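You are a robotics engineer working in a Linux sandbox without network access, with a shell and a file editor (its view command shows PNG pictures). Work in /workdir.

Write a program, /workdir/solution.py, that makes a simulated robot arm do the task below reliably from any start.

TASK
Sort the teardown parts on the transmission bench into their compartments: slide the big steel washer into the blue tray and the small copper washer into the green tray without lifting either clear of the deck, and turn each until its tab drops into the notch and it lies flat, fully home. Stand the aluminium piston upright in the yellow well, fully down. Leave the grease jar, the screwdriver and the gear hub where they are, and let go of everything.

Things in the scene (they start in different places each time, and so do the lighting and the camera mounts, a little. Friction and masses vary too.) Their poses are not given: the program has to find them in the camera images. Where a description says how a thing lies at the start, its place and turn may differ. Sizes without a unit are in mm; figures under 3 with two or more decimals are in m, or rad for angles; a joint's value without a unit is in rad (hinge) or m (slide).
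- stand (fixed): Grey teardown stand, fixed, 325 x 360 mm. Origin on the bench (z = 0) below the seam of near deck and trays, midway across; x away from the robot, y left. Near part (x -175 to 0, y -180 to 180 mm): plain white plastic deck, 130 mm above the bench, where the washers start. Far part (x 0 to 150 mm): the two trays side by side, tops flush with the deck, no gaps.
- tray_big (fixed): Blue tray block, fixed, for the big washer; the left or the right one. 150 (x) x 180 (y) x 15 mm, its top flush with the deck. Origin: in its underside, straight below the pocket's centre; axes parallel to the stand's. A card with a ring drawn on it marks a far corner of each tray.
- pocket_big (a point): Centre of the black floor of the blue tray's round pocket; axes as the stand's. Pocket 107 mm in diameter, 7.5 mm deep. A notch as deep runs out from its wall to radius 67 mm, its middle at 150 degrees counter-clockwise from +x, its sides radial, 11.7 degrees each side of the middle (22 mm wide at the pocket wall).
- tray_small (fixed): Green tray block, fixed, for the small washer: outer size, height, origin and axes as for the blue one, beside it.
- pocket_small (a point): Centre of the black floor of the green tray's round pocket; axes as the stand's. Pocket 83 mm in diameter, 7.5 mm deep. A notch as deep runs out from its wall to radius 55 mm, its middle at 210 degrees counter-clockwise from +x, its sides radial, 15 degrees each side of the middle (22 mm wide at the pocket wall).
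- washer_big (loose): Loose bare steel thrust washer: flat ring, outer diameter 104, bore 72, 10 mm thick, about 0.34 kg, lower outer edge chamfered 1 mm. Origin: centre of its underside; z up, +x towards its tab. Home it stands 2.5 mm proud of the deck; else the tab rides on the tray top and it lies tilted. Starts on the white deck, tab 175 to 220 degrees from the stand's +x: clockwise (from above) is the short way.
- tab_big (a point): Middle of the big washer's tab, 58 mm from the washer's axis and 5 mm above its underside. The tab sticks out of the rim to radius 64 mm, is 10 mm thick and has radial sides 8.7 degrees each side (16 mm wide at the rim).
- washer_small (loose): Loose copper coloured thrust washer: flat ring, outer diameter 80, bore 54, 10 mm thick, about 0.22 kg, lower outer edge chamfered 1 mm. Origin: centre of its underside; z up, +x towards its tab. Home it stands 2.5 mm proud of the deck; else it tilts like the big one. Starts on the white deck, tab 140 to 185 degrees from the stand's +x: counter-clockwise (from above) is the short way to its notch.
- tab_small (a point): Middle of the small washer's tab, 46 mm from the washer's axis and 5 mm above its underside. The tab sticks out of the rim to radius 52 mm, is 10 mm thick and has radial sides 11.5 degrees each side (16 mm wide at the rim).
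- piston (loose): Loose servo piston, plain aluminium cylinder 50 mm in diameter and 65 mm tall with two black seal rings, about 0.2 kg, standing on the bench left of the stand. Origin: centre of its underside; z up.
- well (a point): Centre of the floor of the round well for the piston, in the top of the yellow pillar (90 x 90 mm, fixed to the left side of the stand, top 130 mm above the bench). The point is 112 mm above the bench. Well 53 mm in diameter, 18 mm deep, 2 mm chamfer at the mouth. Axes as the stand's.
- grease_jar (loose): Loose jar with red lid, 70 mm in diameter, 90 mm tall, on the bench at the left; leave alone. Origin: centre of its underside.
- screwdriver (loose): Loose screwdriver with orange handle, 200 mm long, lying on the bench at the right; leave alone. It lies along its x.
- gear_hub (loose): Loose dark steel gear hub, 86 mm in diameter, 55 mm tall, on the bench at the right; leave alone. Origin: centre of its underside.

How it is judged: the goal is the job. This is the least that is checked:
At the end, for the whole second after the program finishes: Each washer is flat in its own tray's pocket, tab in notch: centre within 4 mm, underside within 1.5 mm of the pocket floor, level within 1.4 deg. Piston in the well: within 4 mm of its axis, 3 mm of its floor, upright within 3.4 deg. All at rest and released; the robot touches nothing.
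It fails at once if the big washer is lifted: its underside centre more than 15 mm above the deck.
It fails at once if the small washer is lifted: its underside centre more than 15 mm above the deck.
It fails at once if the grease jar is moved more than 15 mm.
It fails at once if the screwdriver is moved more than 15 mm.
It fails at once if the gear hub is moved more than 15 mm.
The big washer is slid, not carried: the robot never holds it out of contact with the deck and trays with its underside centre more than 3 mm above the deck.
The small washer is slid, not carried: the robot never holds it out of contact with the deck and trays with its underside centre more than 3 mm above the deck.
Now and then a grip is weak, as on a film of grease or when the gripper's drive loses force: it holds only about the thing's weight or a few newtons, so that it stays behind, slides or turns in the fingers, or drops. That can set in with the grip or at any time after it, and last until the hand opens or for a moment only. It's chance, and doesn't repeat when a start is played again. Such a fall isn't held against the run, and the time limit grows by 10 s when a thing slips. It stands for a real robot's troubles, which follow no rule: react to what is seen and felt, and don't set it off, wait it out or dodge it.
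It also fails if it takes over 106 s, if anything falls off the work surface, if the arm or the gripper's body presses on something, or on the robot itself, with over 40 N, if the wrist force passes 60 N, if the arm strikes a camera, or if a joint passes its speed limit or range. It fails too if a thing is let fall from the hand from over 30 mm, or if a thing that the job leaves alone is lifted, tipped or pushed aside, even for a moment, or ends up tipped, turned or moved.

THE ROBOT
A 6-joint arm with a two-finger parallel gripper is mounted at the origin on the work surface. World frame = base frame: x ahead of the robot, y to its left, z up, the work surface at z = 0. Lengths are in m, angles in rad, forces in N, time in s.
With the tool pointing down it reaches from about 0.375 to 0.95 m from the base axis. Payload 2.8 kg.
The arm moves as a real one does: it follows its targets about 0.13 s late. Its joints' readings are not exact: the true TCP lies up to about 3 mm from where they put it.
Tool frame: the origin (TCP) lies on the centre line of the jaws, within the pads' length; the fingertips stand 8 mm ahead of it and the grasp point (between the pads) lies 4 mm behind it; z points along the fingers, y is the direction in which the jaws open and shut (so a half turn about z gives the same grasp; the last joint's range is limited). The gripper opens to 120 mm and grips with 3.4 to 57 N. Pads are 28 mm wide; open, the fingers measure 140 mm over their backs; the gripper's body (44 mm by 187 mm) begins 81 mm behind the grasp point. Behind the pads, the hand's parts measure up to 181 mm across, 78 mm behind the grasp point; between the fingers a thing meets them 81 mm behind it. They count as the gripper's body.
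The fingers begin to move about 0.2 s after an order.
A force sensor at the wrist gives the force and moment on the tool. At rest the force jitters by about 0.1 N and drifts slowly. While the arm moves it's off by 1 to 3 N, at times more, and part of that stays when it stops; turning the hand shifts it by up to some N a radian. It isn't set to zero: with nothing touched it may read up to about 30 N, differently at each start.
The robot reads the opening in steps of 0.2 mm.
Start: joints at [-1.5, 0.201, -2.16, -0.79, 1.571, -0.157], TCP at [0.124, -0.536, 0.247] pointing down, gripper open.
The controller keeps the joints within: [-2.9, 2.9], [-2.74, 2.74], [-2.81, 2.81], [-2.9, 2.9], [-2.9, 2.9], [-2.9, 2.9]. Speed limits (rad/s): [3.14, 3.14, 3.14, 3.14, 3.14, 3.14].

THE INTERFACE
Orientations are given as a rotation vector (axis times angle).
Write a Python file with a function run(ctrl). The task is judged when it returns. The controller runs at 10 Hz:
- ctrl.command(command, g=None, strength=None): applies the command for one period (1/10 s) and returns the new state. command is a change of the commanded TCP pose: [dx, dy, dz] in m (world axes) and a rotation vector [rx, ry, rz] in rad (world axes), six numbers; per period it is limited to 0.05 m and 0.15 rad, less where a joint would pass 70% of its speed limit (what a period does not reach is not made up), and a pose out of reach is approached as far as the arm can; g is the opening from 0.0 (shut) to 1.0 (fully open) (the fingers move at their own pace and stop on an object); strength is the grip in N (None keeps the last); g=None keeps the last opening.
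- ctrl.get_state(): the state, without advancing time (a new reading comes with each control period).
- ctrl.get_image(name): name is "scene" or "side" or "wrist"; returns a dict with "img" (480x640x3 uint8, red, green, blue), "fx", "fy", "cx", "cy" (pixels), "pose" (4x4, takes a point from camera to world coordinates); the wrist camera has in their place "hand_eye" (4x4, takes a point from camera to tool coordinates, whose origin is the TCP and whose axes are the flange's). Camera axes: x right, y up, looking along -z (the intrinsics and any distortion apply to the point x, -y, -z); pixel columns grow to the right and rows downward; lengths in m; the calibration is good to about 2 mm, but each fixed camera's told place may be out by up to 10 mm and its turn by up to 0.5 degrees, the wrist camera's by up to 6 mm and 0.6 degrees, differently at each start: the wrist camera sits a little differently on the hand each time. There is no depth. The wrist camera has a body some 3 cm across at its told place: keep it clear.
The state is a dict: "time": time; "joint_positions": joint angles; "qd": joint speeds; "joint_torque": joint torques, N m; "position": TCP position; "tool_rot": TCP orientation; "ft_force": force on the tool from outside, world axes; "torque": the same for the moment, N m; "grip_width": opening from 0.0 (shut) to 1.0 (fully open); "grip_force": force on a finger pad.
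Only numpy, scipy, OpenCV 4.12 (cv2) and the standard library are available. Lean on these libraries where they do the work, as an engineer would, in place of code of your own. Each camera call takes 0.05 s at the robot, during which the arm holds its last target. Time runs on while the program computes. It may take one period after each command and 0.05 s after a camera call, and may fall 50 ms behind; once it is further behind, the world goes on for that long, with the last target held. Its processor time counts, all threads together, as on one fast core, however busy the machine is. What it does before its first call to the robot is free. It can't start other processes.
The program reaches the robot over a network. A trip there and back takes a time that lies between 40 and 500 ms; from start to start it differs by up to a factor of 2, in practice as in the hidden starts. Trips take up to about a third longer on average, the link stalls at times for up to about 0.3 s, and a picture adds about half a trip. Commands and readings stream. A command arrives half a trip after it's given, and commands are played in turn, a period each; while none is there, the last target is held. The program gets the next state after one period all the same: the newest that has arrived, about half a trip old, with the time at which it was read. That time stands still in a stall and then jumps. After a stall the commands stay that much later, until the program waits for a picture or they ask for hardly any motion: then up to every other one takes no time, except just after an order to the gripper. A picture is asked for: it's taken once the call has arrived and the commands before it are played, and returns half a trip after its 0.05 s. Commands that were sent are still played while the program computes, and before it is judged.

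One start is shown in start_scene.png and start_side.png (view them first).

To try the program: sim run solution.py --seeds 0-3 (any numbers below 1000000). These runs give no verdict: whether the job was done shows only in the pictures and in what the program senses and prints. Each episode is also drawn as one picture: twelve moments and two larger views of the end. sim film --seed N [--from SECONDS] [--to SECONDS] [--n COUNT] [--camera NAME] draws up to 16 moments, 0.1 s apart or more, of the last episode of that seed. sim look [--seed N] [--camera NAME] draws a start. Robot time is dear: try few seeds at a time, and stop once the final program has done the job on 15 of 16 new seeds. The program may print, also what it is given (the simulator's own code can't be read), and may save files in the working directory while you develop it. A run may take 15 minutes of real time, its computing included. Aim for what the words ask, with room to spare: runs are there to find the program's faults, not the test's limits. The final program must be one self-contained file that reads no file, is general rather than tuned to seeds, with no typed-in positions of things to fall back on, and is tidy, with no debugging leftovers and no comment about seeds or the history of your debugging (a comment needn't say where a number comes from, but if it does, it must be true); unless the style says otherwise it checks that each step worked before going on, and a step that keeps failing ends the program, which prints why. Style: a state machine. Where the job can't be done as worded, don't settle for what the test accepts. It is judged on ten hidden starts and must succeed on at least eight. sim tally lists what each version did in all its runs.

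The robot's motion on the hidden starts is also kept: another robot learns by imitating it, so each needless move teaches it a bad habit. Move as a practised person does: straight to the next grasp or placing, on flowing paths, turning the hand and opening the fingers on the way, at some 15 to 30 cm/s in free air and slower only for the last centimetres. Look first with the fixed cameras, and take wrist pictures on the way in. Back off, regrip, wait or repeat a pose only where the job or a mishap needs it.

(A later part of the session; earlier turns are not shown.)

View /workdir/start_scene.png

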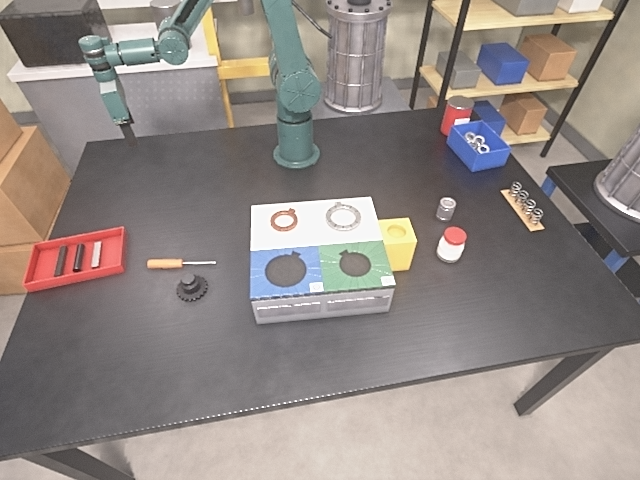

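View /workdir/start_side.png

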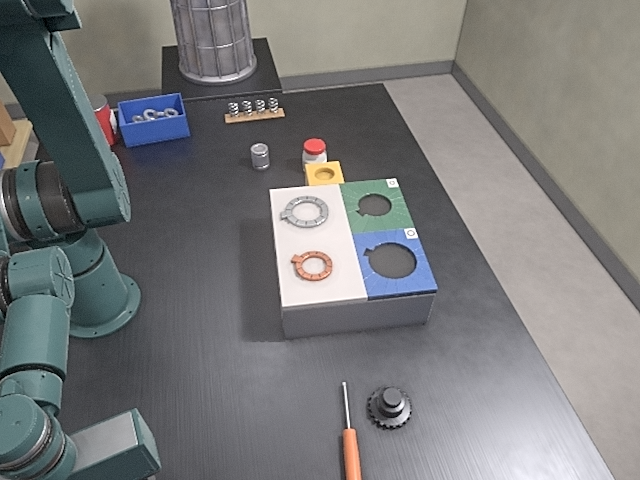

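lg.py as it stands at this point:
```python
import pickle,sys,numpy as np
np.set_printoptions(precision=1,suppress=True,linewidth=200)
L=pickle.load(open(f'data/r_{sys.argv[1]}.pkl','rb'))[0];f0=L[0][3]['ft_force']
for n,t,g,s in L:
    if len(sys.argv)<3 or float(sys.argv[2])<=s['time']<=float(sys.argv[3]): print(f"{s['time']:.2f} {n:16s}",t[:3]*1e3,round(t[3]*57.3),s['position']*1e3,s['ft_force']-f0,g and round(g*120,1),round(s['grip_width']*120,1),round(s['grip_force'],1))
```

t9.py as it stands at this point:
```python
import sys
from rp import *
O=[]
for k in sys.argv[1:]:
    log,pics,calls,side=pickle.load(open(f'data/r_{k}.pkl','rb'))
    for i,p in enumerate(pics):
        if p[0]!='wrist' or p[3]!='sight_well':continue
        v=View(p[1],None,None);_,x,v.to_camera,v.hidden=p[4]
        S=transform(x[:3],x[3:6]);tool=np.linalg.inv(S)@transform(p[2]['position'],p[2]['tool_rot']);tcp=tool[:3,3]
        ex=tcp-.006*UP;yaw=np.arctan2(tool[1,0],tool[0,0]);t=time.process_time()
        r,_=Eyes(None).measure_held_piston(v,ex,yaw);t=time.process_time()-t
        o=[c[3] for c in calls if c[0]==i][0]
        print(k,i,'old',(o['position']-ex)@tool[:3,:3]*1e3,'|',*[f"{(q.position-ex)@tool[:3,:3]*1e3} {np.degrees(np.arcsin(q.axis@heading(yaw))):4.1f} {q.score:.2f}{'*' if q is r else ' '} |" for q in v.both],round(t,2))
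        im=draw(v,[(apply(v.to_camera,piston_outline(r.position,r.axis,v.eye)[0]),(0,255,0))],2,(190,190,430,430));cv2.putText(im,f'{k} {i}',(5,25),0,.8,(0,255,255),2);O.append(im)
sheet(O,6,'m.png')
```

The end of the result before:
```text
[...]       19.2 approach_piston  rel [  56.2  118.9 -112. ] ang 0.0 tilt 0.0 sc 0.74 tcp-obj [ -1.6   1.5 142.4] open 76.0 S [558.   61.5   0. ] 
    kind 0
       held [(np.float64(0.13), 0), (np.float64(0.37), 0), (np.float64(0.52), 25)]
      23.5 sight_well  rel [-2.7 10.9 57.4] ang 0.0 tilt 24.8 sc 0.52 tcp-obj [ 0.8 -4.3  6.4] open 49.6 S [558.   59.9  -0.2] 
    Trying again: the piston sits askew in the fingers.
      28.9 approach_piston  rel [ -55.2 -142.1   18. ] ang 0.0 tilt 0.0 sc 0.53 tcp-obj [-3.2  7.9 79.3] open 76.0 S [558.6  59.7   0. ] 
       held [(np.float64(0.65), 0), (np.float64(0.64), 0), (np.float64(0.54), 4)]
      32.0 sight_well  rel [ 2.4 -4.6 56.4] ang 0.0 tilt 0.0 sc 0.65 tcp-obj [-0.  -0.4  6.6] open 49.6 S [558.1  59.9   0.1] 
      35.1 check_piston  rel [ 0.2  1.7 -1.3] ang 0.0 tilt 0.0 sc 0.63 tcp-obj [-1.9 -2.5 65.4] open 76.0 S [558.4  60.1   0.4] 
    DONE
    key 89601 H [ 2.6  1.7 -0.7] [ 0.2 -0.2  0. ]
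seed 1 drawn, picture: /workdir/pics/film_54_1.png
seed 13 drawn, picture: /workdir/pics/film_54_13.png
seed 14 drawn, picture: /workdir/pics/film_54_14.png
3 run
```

```bash
cd /workdir && python3 lg.py 22673 31 47 | cut -c1-150; python3 t9.py 22673 6223 89601 41722
```

View /workdir/m.png

```text
31.26 grip_piston      [512.4 432.8 176.3] -66 [512.9 432.8 176. ] [0.2 0.4 0.5] 76.0 76.0 0.0
31.36 grip_piston      [512.2 432.9 173. ] -66 [512.8 432.9 175.9] [-0.1 -0.   0.5] 76.0 76.0 0.0
31.46 grip_piston      [511.9 433.2 163.1] -66 [512.9 433.3 174.9] [-0.2  0.4  1.4] 76.0 76.0 0.0
31.57 grip_piston      [511.5 433.5 146.6] -66 [513.  433.8 169.5] [-0.6 -0.3  2.1] 76.0 76.0 0.0
31.67 grip_piston      [511.3 433.8 123.5] -66 [512.7 434.1 157.3] [-0.  -0.6  1.7] 76.0 76.0 0.0
31.75 grip_piston      [511.3 433.9  96.7] -66 [512.5 434.3 142.1] [ 0.7 -0.1  1.2] 76.0 76.0 0.0
31.87 grip_piston      [511.3 433.9  75.1] -66 [512.2 434.5 114.6] [0.2 0.8 1.1] 76.0 76.0 0.0
31.97 grip_piston      [511.3 433.9  60.1] -66 [511.2 433.9  89.1] [-0.3 -0.1 -0.4] 76.0 76.0 0.0
32.06 grip_piston      [511.3 433.9  51.2] -66 [510.2 433.2  70.2] [-0.1  0.9  0.5] 76.0 76.0 0.0
32.17 grip_piston      [511.4 433.9  43.5] -66 [508.6 432.2  54.2] [-0.  -0.7  0.2] 76.0 76.0 0.0
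32.27 grip_piston      [511.4 433.9  40.2] -66 [508.3 432.1  45.6] [-0.6 -0.5  1. ] 0.0 76.0 0.0
32.37 grip_piston      [511.4 433.9  40.2] -66 [509.4 432.7  40.7] [-0.4 -0.5 -0.1] 0.0 76.0 0.0
32.47 grip_piston      [511.4 433.9  40.2] -66 [510.5 433.4  39.5] [-0.3 -0.1  0. ] 0.0 76.0 0.0
32.56 grip_piston      [511.4 433.9  40.2] -66 [511.3 434.   39.9] [-0.1  0.4  0.3] 0.0 71.3 0.0
32.58 grip_piston      [511.4 433.9  40.2] -66 [511.4 434.   40. ] [-0.1  0.3  0.1] 0.0 66.4 0.0
32.77 grip_piston      [511.4 433.9  40.2] -66 [511.5 434.1  40.1] [-1.  -0.4  0.5] 0.0 49.6 30.0
32.87 carry_piston     [511.4 433.9  40.2] -66 [511.5 434.1  40.1] [-1.3 -0.4  0.9] 0.0 49.6 30.0
32.97 carry_piston     [511.4 433.9  43.7] -66 [511.6 434.2  40.1] [-1.6 -1.   2.4] 0.0 49.6 30.0
33.07 carry_piston     [511.3 433.9  54. ] -66 [511.7 434.2  40.1] [-1.  -0.6  1.6] 0.0 49.8 14.2
33.17 carry_piston     [511.3 433.9  71.1] -66 [510.9 433.5  42.5] [-0.2 -0.5 -3.6] 0.0 49.8 13.8
33.26 carry_piston     [511.4 433.7  95.2] -66 [512.6 434.8  55.8] [-0.5  0.2 -2.6] 0.0 49.6 30.0
33.37 carry_piston     [511.9 433.1 122.9] -66 [514.  435.7  78.5] [-1.6  0.2 -2.4] 0.0 49.6 30.0
33.46 carry_piston     [513.4 431.2 150.5] -66 [513.9 435.6 100.8] [-0.7  0.  -2.7] 0.0 49.6 30.0
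33.57 carry_piston     [517.8 426.  177.3] -66 [512.9 435.1 130. ] [-0.6  0.1 -2.4] 0.0 49.6 30.0
33.67 carry_piston     [529.3 412.7 198.1] -66 [511.  432.6 154.5] [-1.1  2.1 -1.6] 0.0 49.6 30.0
33.77 carry_piston     [546.4 392.9 206.6] -66 [518.7 425.6 180.3] [-0.6 -0.1 -0.7] 0.0 49.6 30.0
33.85 carry_piston     [564.5 372.  209.2] -66 [529.8 414.4 196.1] [0.5 0.6 1. ] 0.0 49.6 30.0
33.96 carry_piston     [580.2 353.9 209.8] -66 [547.4 393.3 204.6] [-0.1  0.6 -1.3] 0.0 49.6 30.0
34.06 carry_piston     [591.4 340.9 209.9] -66 [564.  373.  206.8] [-0.7  0.  -3.5] 0.0 49.6 30.0
34.17 carry_piston     [598.2 333.1 209.9] -66 [580.1 355.3 211.1] [ 0.5 -0.  -1.6] 0.0 49.6 30.0
34.27 sight_well       [600.4 330.5 209.9] -66 [591.6 342.9 212.9] [ 0.9 -0.5 -0.3] 0.0 49.6 30.0
34.36 sight_well       [600.4 330.5 209.9] -66 [596.8 335.5 211. ] [-0.  -0.2 -1.8] 0.0 49.6 30.0
34.46 sight_well       [600.4 330.5 209.9] -66 [599.1 332.4 210.1] [-0.  -0.3 -1.8] 0.0 49.6 30.0
34.57 sight_well       [600.4 330.5 209.9] -66 [599.8 331.8 209.8] [-0.2 -0.  -1.8] 0.0 49.6 30.0
35.00 insert_piston    [600.4 330.5 209.9] -66 [600.6 330.9 209.4] [-0.3  0.1 -1.9] 0.0 49.6 30.0
35.11 insert_piston    [601.4 328.3 208.1] -66 [600.6 330.8 209.4] [-0.3 -0.2 -1.8] 0.0 49.6 30.0
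35.19 insert_piston    [602.4 326.2 198.9] -66 [601.  330.1 209. ] [-0.3  0.1 -1.8] 0.0 49.6 30.0
35.30 insert_piston    [602.8 325.5 186.4] -66 [602.7 328.2 205. ] [-1.3 -0.7 -1.8] 0.0 49.6 30.0
35.40 insert_piston    [602.8 325.5 179.6] -66 [605.7 327.3 197.2] [ 0.5 -0.1 -0.4] 0.0 49.6 30.0
35.51 insert_piston    [602.8 325.5 175.9] -66 [602.9 325.6 183.1] [-0.3 -0.3 -2.7] 0.0 49.6 30.0
35.61 insert_piston    [602.8 325.5 173.5] -66 [603.  325.7 177.7] [ 0.2  0.1 -1.9] 0.0 49.6 30.0
35.71 insert_piston    [602.8 325.5 171.6] -66 [603.5 325.9 175.2] [-0.4 -0.1 -1.3] 0.0 49.6 30.0
35.81 insert_piston    [602.8 325.5 169.7] -66 [603.4 325.9 172.9] [ 0.2 -0.1 -1.8] 0.0 49.6 30.0
35.91 insert_piston    [602.8 325.5 167.8] -66 [603.3 325.9 170.9] [-0.3 -0.1 -2.1] 0.0 49.6 30.0
36.01 insert_piston    [602.8 325.5 165.9] -66 [603.3 325.8 168.9] [-0.5  0.  -1.7] 0.0 49.6 30.0
36.10 insert_piston    [602.8 325.5 164. ] -66 [603.2 325.8 167. ] [-0.4 -0.3 -1.7] 0.0 49.6 30.0
36.20 insert_piston    [602.8 325.5 161.5] -66 [603.1 325.8 165. ] [ 0.   0.4 -1.1] 0.0 49.6 30.0
36.29 insert_piston    [602.9 325.5 158.2] -66 [603.2 325.8 163.2] [ 0.1  0.1 -1.8] 0.0 49.6 30.0
36.40 insert_piston    [602.9 325.5 154.9] -66 [603.2 325.8 160.3] [-0.1  0.  -1.5] 0.0 49.6 30.0
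36.50 insert_piston    [602.9 325.5 152.4] -66 [604.4 326.3 159. ] [-5.1 -1.6 11.2] 0.0 49.6 30.0
36.61 insert_piston    [604.4 326.3 159. ] -66 [605.6 326.8 158.5] [-16.1  -6.8  25.3] 0.0 49.6 30.1
36.71 insert_piston    [604.4 326.3 159. ] -66 [605.7 326.8 158.5] [-21.8  -9.2  32.1] 0.0 49.6 30.1
36.80 insert_piston    [604.4 326.3 159. ] -66 [605.6 326.8 158.5] [-21.5  -9.1  32.1] 0.0 49.6 30.1
36.91 insert_piston    [604.4 326.3 159. ] -66 [605.6 326.8 158.5] [-17.8  -7.7  31.2] 0.0 49.6 30.1
37.00 insert_piston    [604.3 326.2 161.8] -66 [605.6 326.8 158.5] [-14.2  -6.1  27.6] 0.0 49.6 30.0
37.10 insert_piston    [604.  326.1 170.3] -66 [605.5 326.8 158.6] [-3.8 -1.5 14.8] 0.0 49.6 30.0
37.21 insert_piston    [603.5 325.9 184.4] -66 [603.  325.6 159. ] [ 7.8  2.2 -7.7] 0.0 49.6 29.9
37.31 insert_piston    [603.1 325.7 198.6] -66 [602.4 325.4 167.8] [ 6.5  2.8 -4.9] 0.0 49.6 30.0
37.41 insert_piston    [602.8 325.5 207.1] -66 [601.3 324.9 181. ] [-0.3 -0.5 -1.3] 0.0 49.6 30.0
37.50 sight_well       [602.7 325.5 209.9] -66 [600.3 324.9 192.1] [-0.4  0.4 -2.8] 0.0 49.6 30.0
37.61 sight_well       [602.7 325.5 209.9] -66 [602.6 325.5 204.2] [-0.4  0.2 -0.9] 0.0 49.6 30.0
37.71 sight_well       [602.7 325.5 209.9] -66 [602.3 325.5 207.1] [-0.3 -0.  -1.3] 0.0 49.6 30.0
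37.80 sight_well       [602.7 325.5 209.9] -66 [601.9 325.3 207.2] [-0.4 -0.1 -2. ] 0.0 49.6 30.0
38.25 insert_piston    [602.7 325.5 209.9] -66 [602.8 325.7 209.2] [-0.   0.  -1.9] 0.0 49.6 30.0
38.36 insert_piston    [603.3 324.6 207. ] -66 [602.9 325.7 209.3] [-0.3  0.1 -1.6] 0.0 49.6 30.0
38.45 insert_piston    [603.6 324.1 197.3] -66 [602.9 325.7 209.3] [-0.3  0.3 -2. ] 0.0 49.6 30.0
38.54 insert_piston    [603.7 324.  189.3] -66 [604.9 325.9 209.2] [-0.3 -0.1 -0.9] 0.0 49.6 30.0
38.66 insert_piston    [603.7 324.  185.3] -66 [606.9 325.7 200.6] [-0.1  0.5 -0.7] 0.0 49.6 30.0
38.75 insert_piston    [603.7 324.  182.7] -66 [604.4 324.5 190.2] [-0.1 -0.5 -2.4] 0.0 49.6 30.0
38.86 insert_piston    [603.7 324.  180.7] -66 [604.4 324.5 185.3] [-0.6 -0.4 -1.7] 0.0 49.6 30.0
38.96 insert_piston    [603.7 324.  178.8] -66 [604.5 324.6 182.8] [-0.4 -0.3 -1.2] 0.0 49.6 30.0
39.06 insert_piston    [603.7 324.  176.9] -66 [604.3 324.5 180.3] [-0.3 -0.3 -1.8] 0.0 49.6 30.0
39.15 insert_piston    [603.7 324.1 174.9] -66 [604.2 324.4 178.3] [-0.2  0.1 -1.5] 0.0 49.6 30.0
39.25 insert_piston    [603.7 324.1 173. ] -66 [604.3 324.7 176.8] [-2.  -0.3  2.2] 0.0 49.6 30.0
39.35 insert_piston    [604.3 324.7 176.8] -66 [605.4 325.1 176.6] [-3.4 -0.7  7.5] 0.0 49.6 30.0
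39.46 insert_piston    [604.3 324.7 176.8] -66 [606.7 325.7 176.4] [-6.6 -1.4 16. ] 0.0 49.6 30.0
39.56 insert_piston    [604.3 324.7 176.8] -66 [606.9 325.7 176.5] [-5.2 -0.9 14. ] 0.0 49.6 30.0
39.64 insert_piston    [604.3 324.7 176.8] -66 [606.9 325.7 176.5] [-5.4 -1.  14.1] 0.0 49.6 30.0
39.76 insert_piston    [604.3 324.6 179.4] -66 [606.9 325.7 176.5] [-3.7 -0.3 13.7] 0.0 49.6 30.0
39.86 insert_piston    [604.1 324.5 187.4] -66 [606.8 325.6 176.5] [3.5 2.6 7.8] 0.0 49.6 30.0
39.94 insert_piston    [603.8 324.2 199.3] -66 [604.3 324.6 176.7] [1.2 1.7 2.7] 0.0 49.6 30.0
40.06 insert_piston    [603.7 324.1 207.3] -66 [599.3 322.5 181. ] [-1.  -0.2 -4.9] 0.0 49.6 30.0
40.16 stand_piston     [603.6 324.  209.9] -66 [603.1 324.1 197.5] [ 0.2  0.4 -1.5] 0.0 49.6 30.0
40.26 stand_piston     [601.9 321.1 209.9] -66 [604.2 324.6 206.7] [-0.4  0.2 -0.9] 0.0 49.6 30.0
40.36 stand_piston     [596.9 312.3 209.9] -66 [603.4 323.5 208.8] [-0.6  0.2 -3. ] 0.0 49.6 30.0
40.46 stand_piston     [588.5 297.7 209.8] -66 [602.3 318.7 211.7] [ 0.9  0.2 -0.6] 0.0 49.6 30.0
40.56 stand_piston     [576.8 277.2 209.8] -66 [593.6 307.  208.6] [ 0.   0.6 -2.4] 0.0 49.6 30.0
40.66 stand_piston     [563.5 254.1 209.7] -66 [584.7 290.7 209.1] [ 0.5  0.5 -1.4] 0.0 49.6 30.0
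40.75 stand_piston     [553.2 236.1 209.7] -66 [574.2 271.6 209.5] [-0.9  1.1 -2.7] 0.0 49.6 30.0
40.86 stand_piston     [546.3 224.  209.6] -66 [561.4 249.1 209.5] [-0.5  0.1 -2.2] 0.0 49.6 30.0
40.96 stand_piston     [542.1 216.7 209.6] -66 [552.3 233.1 209.8] [-0.  -0.3 -1.4] 0.0 49.6 30.0
41.06 stand_piston     [538.2 209.9 209.6] -66 [546.2 222.4 210. ] [ 0.   0.  -1.7] 0.0 49.6 30.0
41.16 stand_piston     [534.3 203.1 209.5] -66 [541.9 214.9 210. ] [ 0.   0.1 -1.5] 0.0 49.6 30.0
41.25 stand_piston     [530.4 196.3 209.5] -66 [537.9 208.6 209.5] [-0.4 -0.  -1.8] 0.0 49.6 30.0
41.36 stand_piston     [528.9 193.7 204.7] -66 [533.6 201.2 209.3] [-1.   0.2 -1.6] 0.0 49.6 30.0
41.46 stand_piston     [528.9 193.7 196.8] -66 [531.2 196.3 207.9] [ 0.2 -0.1 -1.3] 0.0 49.6 30.0
41.55 stand_piston     [528.9 193.7 189. ] -66 [530.5 194.5 205.8] [-1.  -0.  -1.1] 0.0 49.6 30.0
41.65 stand_piston     [529.  193.7 181.1] -66 [530.8 194.2 198.7] [-0.2 -0.1 -1.2] 0.0 49.6 30.0
41.75 stand_piston     [529.  193.7 173.3] -66 [529.5 193.9 188.3] [ 0.2 -0.3 -1.4] 0.0 49.6 30.0
41.85 stand_piston     [529.  193.7 165.5] -66 [529.6 193.9 179.7] [ 0.5  0.1 -1.3] 0.0 49.6 30.0
41.95 stand_piston     [529.  193.7 162.1] -66 [533.6 194.7 176.4] [-10.1  -2.4  28.6] 0.0 49.6 30.1
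42.06 stand_piston     [529.  193.7 162.1] -66 [537.4 195.2 174.5] [-12.1  -3.   35. ] 0.0 49.6 30.1
42.16 stand_piston     [529.  193.7 162.1] -66 [537.6 195.  172.1] [-12.2  -3.6  36.2] 0.0 49.6 30.1
42.25 stand_piston     [529.  193.7 162.1] -66 [537.6 194.9 171.7] [-12.4  -4.   36.3] 0.0 49.6 30.2
42.36 stand_piston     [529.  193.7 160.5] -66 [537.6 194.9 171.8] [-12.7  -4.   36.8] 0.0 49.6 30.2
42.46 stand_piston     [529.  193.7 158.6] -66 [537.6 194.9 171.1] [-11.5  -4.   34.5] 0.0 49.6 30.1
42.56 stand_piston     [529.  193.7 156.7] -66 [537.7 194.8 169.5] [-11.9  -4.5  35.8] 0.0 49.6 30.1
42.64 stand_piston     [529.  193.7 154.8] -66 [537.7 194.7 168. ] [-11.1  -4.8  35. ] 0.0 49.6 30.2
42.75 stand_piston     [529.  193.7 153. ] -66 [537.8 194.6 165.9] [-11.1  -5.1  35.1] 0.0 49.8 30.1
42.85 stand_piston     [529.  193.7 151.1] -66 [537.8 194.6 164. ] [-10.9  -5.1  35.6] 0.0 49.8 30.2
42.96 stand_piston     [529.  193.7 149.2] -66 [537.8 194.5 161.9] [-10.8  -4.9  35.8] 0.0 49.8 30.2
43.05 stand_piston     [529.  193.7 147.3] -66 [537.9 194.5 160.2] [-10.1  -5.6  35.3] 0.0 49.8 30.2
43.15 stand_piston     [529.  193.7 145.4] -66 [537.9 194.5 158.2] [-9.6 -5.5 34.6] 0.0 49.8 30.2
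43.26 stand_piston     [529.  193.7 143.5] -66 [537.9 194.4 156.1] [-9.9 -5.2 35.2] 0.0 49.8 30.2
43.35 stand_piston     [529.  193.7 141.6] -66 [537.9 194.4 154.4] [-10.7  -5.6  36.5] 0.0 49.8 30.2
43.46 stand_piston     [529.  193.7 139.7] -66 [537.8 194.4 152.2] [-9.7 -5.6 35.3] 0.0 49.8 30.0
43.56 stand_piston     [529.1 193.7 138.1] -66 [537.8 194.4 150.2] [-10.5  -5.5  36.2] 0.0 49.8 30.1
43.65 stand_piston     [529.1 193.7 138.1] -66 [537.8 194.4 148.6] [-10.1  -4.7  36. ] 0.0 49.8 30.0
43.75 stand_piston     [529.1 193.7 138.1] -66 [537.8 194.4 147.5] [-11.4  -5.2  37.8] 0.0 49.8 30.1
43.86 stand_piston     [529.1 193.7 138.1] -66 [537.8 194.4 147.5] [-12.9  -5.8  39.7] 0.0 49.8 30.1
43.95 stand_piston     [529.1 193.7 138.1] -66 [537.9 194.4 147.5] [-12.9  -5.8  39.5] 0.0 49.8 30.1
44.05 stand_piston     [529.1 193.7 138.1] -66 [537.8 194.4 147.5] [-12.8  -5.9  39.8] 0.0 49.8 30.1
44.16 stand_piston     [529.1 193.7 138.1] -66 [537.9 194.4 147.5] [-13.   -5.8  39.6] 0.0 49.8 30.1
44.25 stand_piston     [529.1 193.7 138.1] -66 [537.8 194.4 147.5] [-12.9  -5.8  39.7] 0.0 49.8 30.1
44.36 stand_piston     [529.1 193.7 138.1] -66 [537.8 194.4 147.5] [-12.9  -5.7  39.6] 76.0 49.8 30.1
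44.46 stand_piston     [529.1 193.7 138.1] -66 [537.8 194.4 147.5] [-12.8  -5.9  39.5] 76.0 49.8 30.1
44.56 stand_piston     [529.1 193.7 138.1] -66 [537.8 194.4 147.5] [-13.   -5.7  39.8] 76.0 49.8 30.1
44.65 stand_piston     [529.1 193.7 138.1] -66 [535.  195.1 143.5] [1.2 0.2 2.5] 76.0 54.3 0.0
44.75 stand_piston     [529.  193.7 141.5] -66 [531.9 194.5 139.8] [0.6 0.3 1. ] 76.0 72.3 0.0
44.86 stand_piston     [529.  193.7 151.5] -66 [530.2 194.  138.2] [1.1 0.2 2.9] 76.0 75.6 0.2
44.95 stand_piston     [529.  193.7 168.1] -66 [526.7 193.3 139.2] [-0.8  0.2 -0.6] 76.0 76.0 0.0
45.06 stand_piston     [528.9 193.7 184.8] -66 [525.  192.9 151.4] [ 0.2 -0.4 -0.3] 76.0 76.0 0.0
45.16 stand_piston     [528.9 193.7 194.8] -66 [525.3 193.  167.5] [-0.4 -0.4  1. ] 76.0 76.0 0.0
45.26 approach_piston  [528.9 193.7 198.1] -66 [526.4 193.3 182.4] [-0.4 -0.1  1.3] 76.0 76.0 0.0
45.36 approach_piston  [528.9 193.7 200.8] -66 [526.5 193.4 190.8] [-0.9 -0.4  0.8] 76.0 76.0 0.0
45.46 approach_piston  [528.9 193.7 209. ] -66 [527.  193.5 195.4] [-0.4  0.2  0.6] 76.0 76.0 0.0
45.56 approach_piston  [528.9 193.7 222.6] -66 [527.  193.4 200.6] [-0.   0.4 -0.6] 76.0 76.0 0.0
45.65 approach_piston  [529.3 193.9 236.2] -66 [527.6 193.5 210.3] [-0.4 -0.7  0.2] 76.0 76.0 0.0
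45.75 approach_piston  [531.4 195.  243.7] -66 [528.5 193.7 223.9] [-0.4 -0.5 -0.1] 76.0 76.0 0.0
45.85 approach_piston  [533.8 196.3 244. ] -66 [530.2 194.1 236.2] [0.2 0.3 0.6] 76.0 76.0 0.0
45.94 approach_piston  [533.8 196.3 244. ] -66 [532.6 194.6 242.2] [-0.3  0.1  0.7] 76.0 76.0 0.0
46.06 approach_piston  [533.8 196.3 244. ] -66 [533.6 194.8 243.1] [-0.4 -0.  -0.3] 76.0 76.0 0.0
46.43 grip_piston      [533.8 196.3 244. ] -66 [534.4 195.1 243.9] [-0.5  0.1  0.3] 76.0 76.0 0.0
46.54 grip_piston      [534.1 196.  241.2] -66 [534.4 195.4 243.9] [-0.3  0.3  0.4] 76.0 76.0 0.0
46.63 grip_piston      [535.1 195.  232.5] -66 [534.3 195.7 243.9] [-0.5 -0.3  0.6] 76.0 76.0 0.0
46.74 grip_piston      [536.  194.1 218. ] -66 [537.  196.2 240.8] [-0.2  0.4  0.4] 76.0 76.0 0.0
46.83 grip_piston      [536.4 193.9 200.4] -66 [538.9 196.7 231.5] [0.6 0.2 1.8] 76.0 76.0 0.0
46.94 grip_piston      [536.4 193.8 188.2] -66 [538.4 196.5 213.6] [-1.1  0.8  0.3] 76.0 76.0 0.0
22673 13 old [5.7 0.2 0.6] | [ 2.  -0.5  0. ] -0.0 0.24  | [-2.8 -0.2 12.1] -0.0 0.53* | [ 1.3 -0.5  8.2] -4.4 0.57  | 0.13
22673 14 old [-0.7 -0.2  9.5] | [ 2.2 -0.8  0.1] -0.0 0.25  | [-2.6 -0.2 12. ] -0.0 0.52* | [ 1.3 -0.5  8.3] -4.6 0.57  | 0.23
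22673 16 old [-0.   0.1  0.9] | [0.2 0.2 0.6] -0.0 0.47* | [-2.5 -0.3  4.1] -0.0 0.49  | [1.7 0.4 0.1] -4.1 0.54  | 0.24
6223 9 old [-8.3  0.5 -4.1] | [ 3.  -0.5 -0. ]  0.0 0.11  | [ 0.1 -0.5  8.2]  0.0 0.31  | [-8.4  0.4 -3.6] 35.3 0.57* | 0.19
6223 11 old [0.8 0.2 0.5] | [0.8 0.2 0.5] -0.0 0.45* | [-0.9  0.2  2.8] -0.0 0.51  | [-3.1  0.7  4.2]  3.6 0.46  | 0.24
89601 9 old [-4.4 -0.2  0.4] | [-2.3 -0.2  0. ]  0.0 0.17  | [ 2.  -1.6  6.1]  0.0 0.37  | [-1.6 -0.1  0.4] 19.7 0.53* | 0.22
89601 11 old [-0.4 -0.1  0.6] | [-0.4 -0.1  0.6] -0.0 0.65* | [-1.4 -0.1  2. ]  0.0 0.64  | [-0.   0.1  0.3] -0.4 0.65  | 0.24
41722 9 old [ 0.5 -0.2 11.2] | [1.7 0.7 0.1]  0.0 0.20  | [ 0.3 -0.2 11.5]  0.0 0.59* | [ 0.1 -0.1 11.7]  0.3 0.59  | 0.27
```

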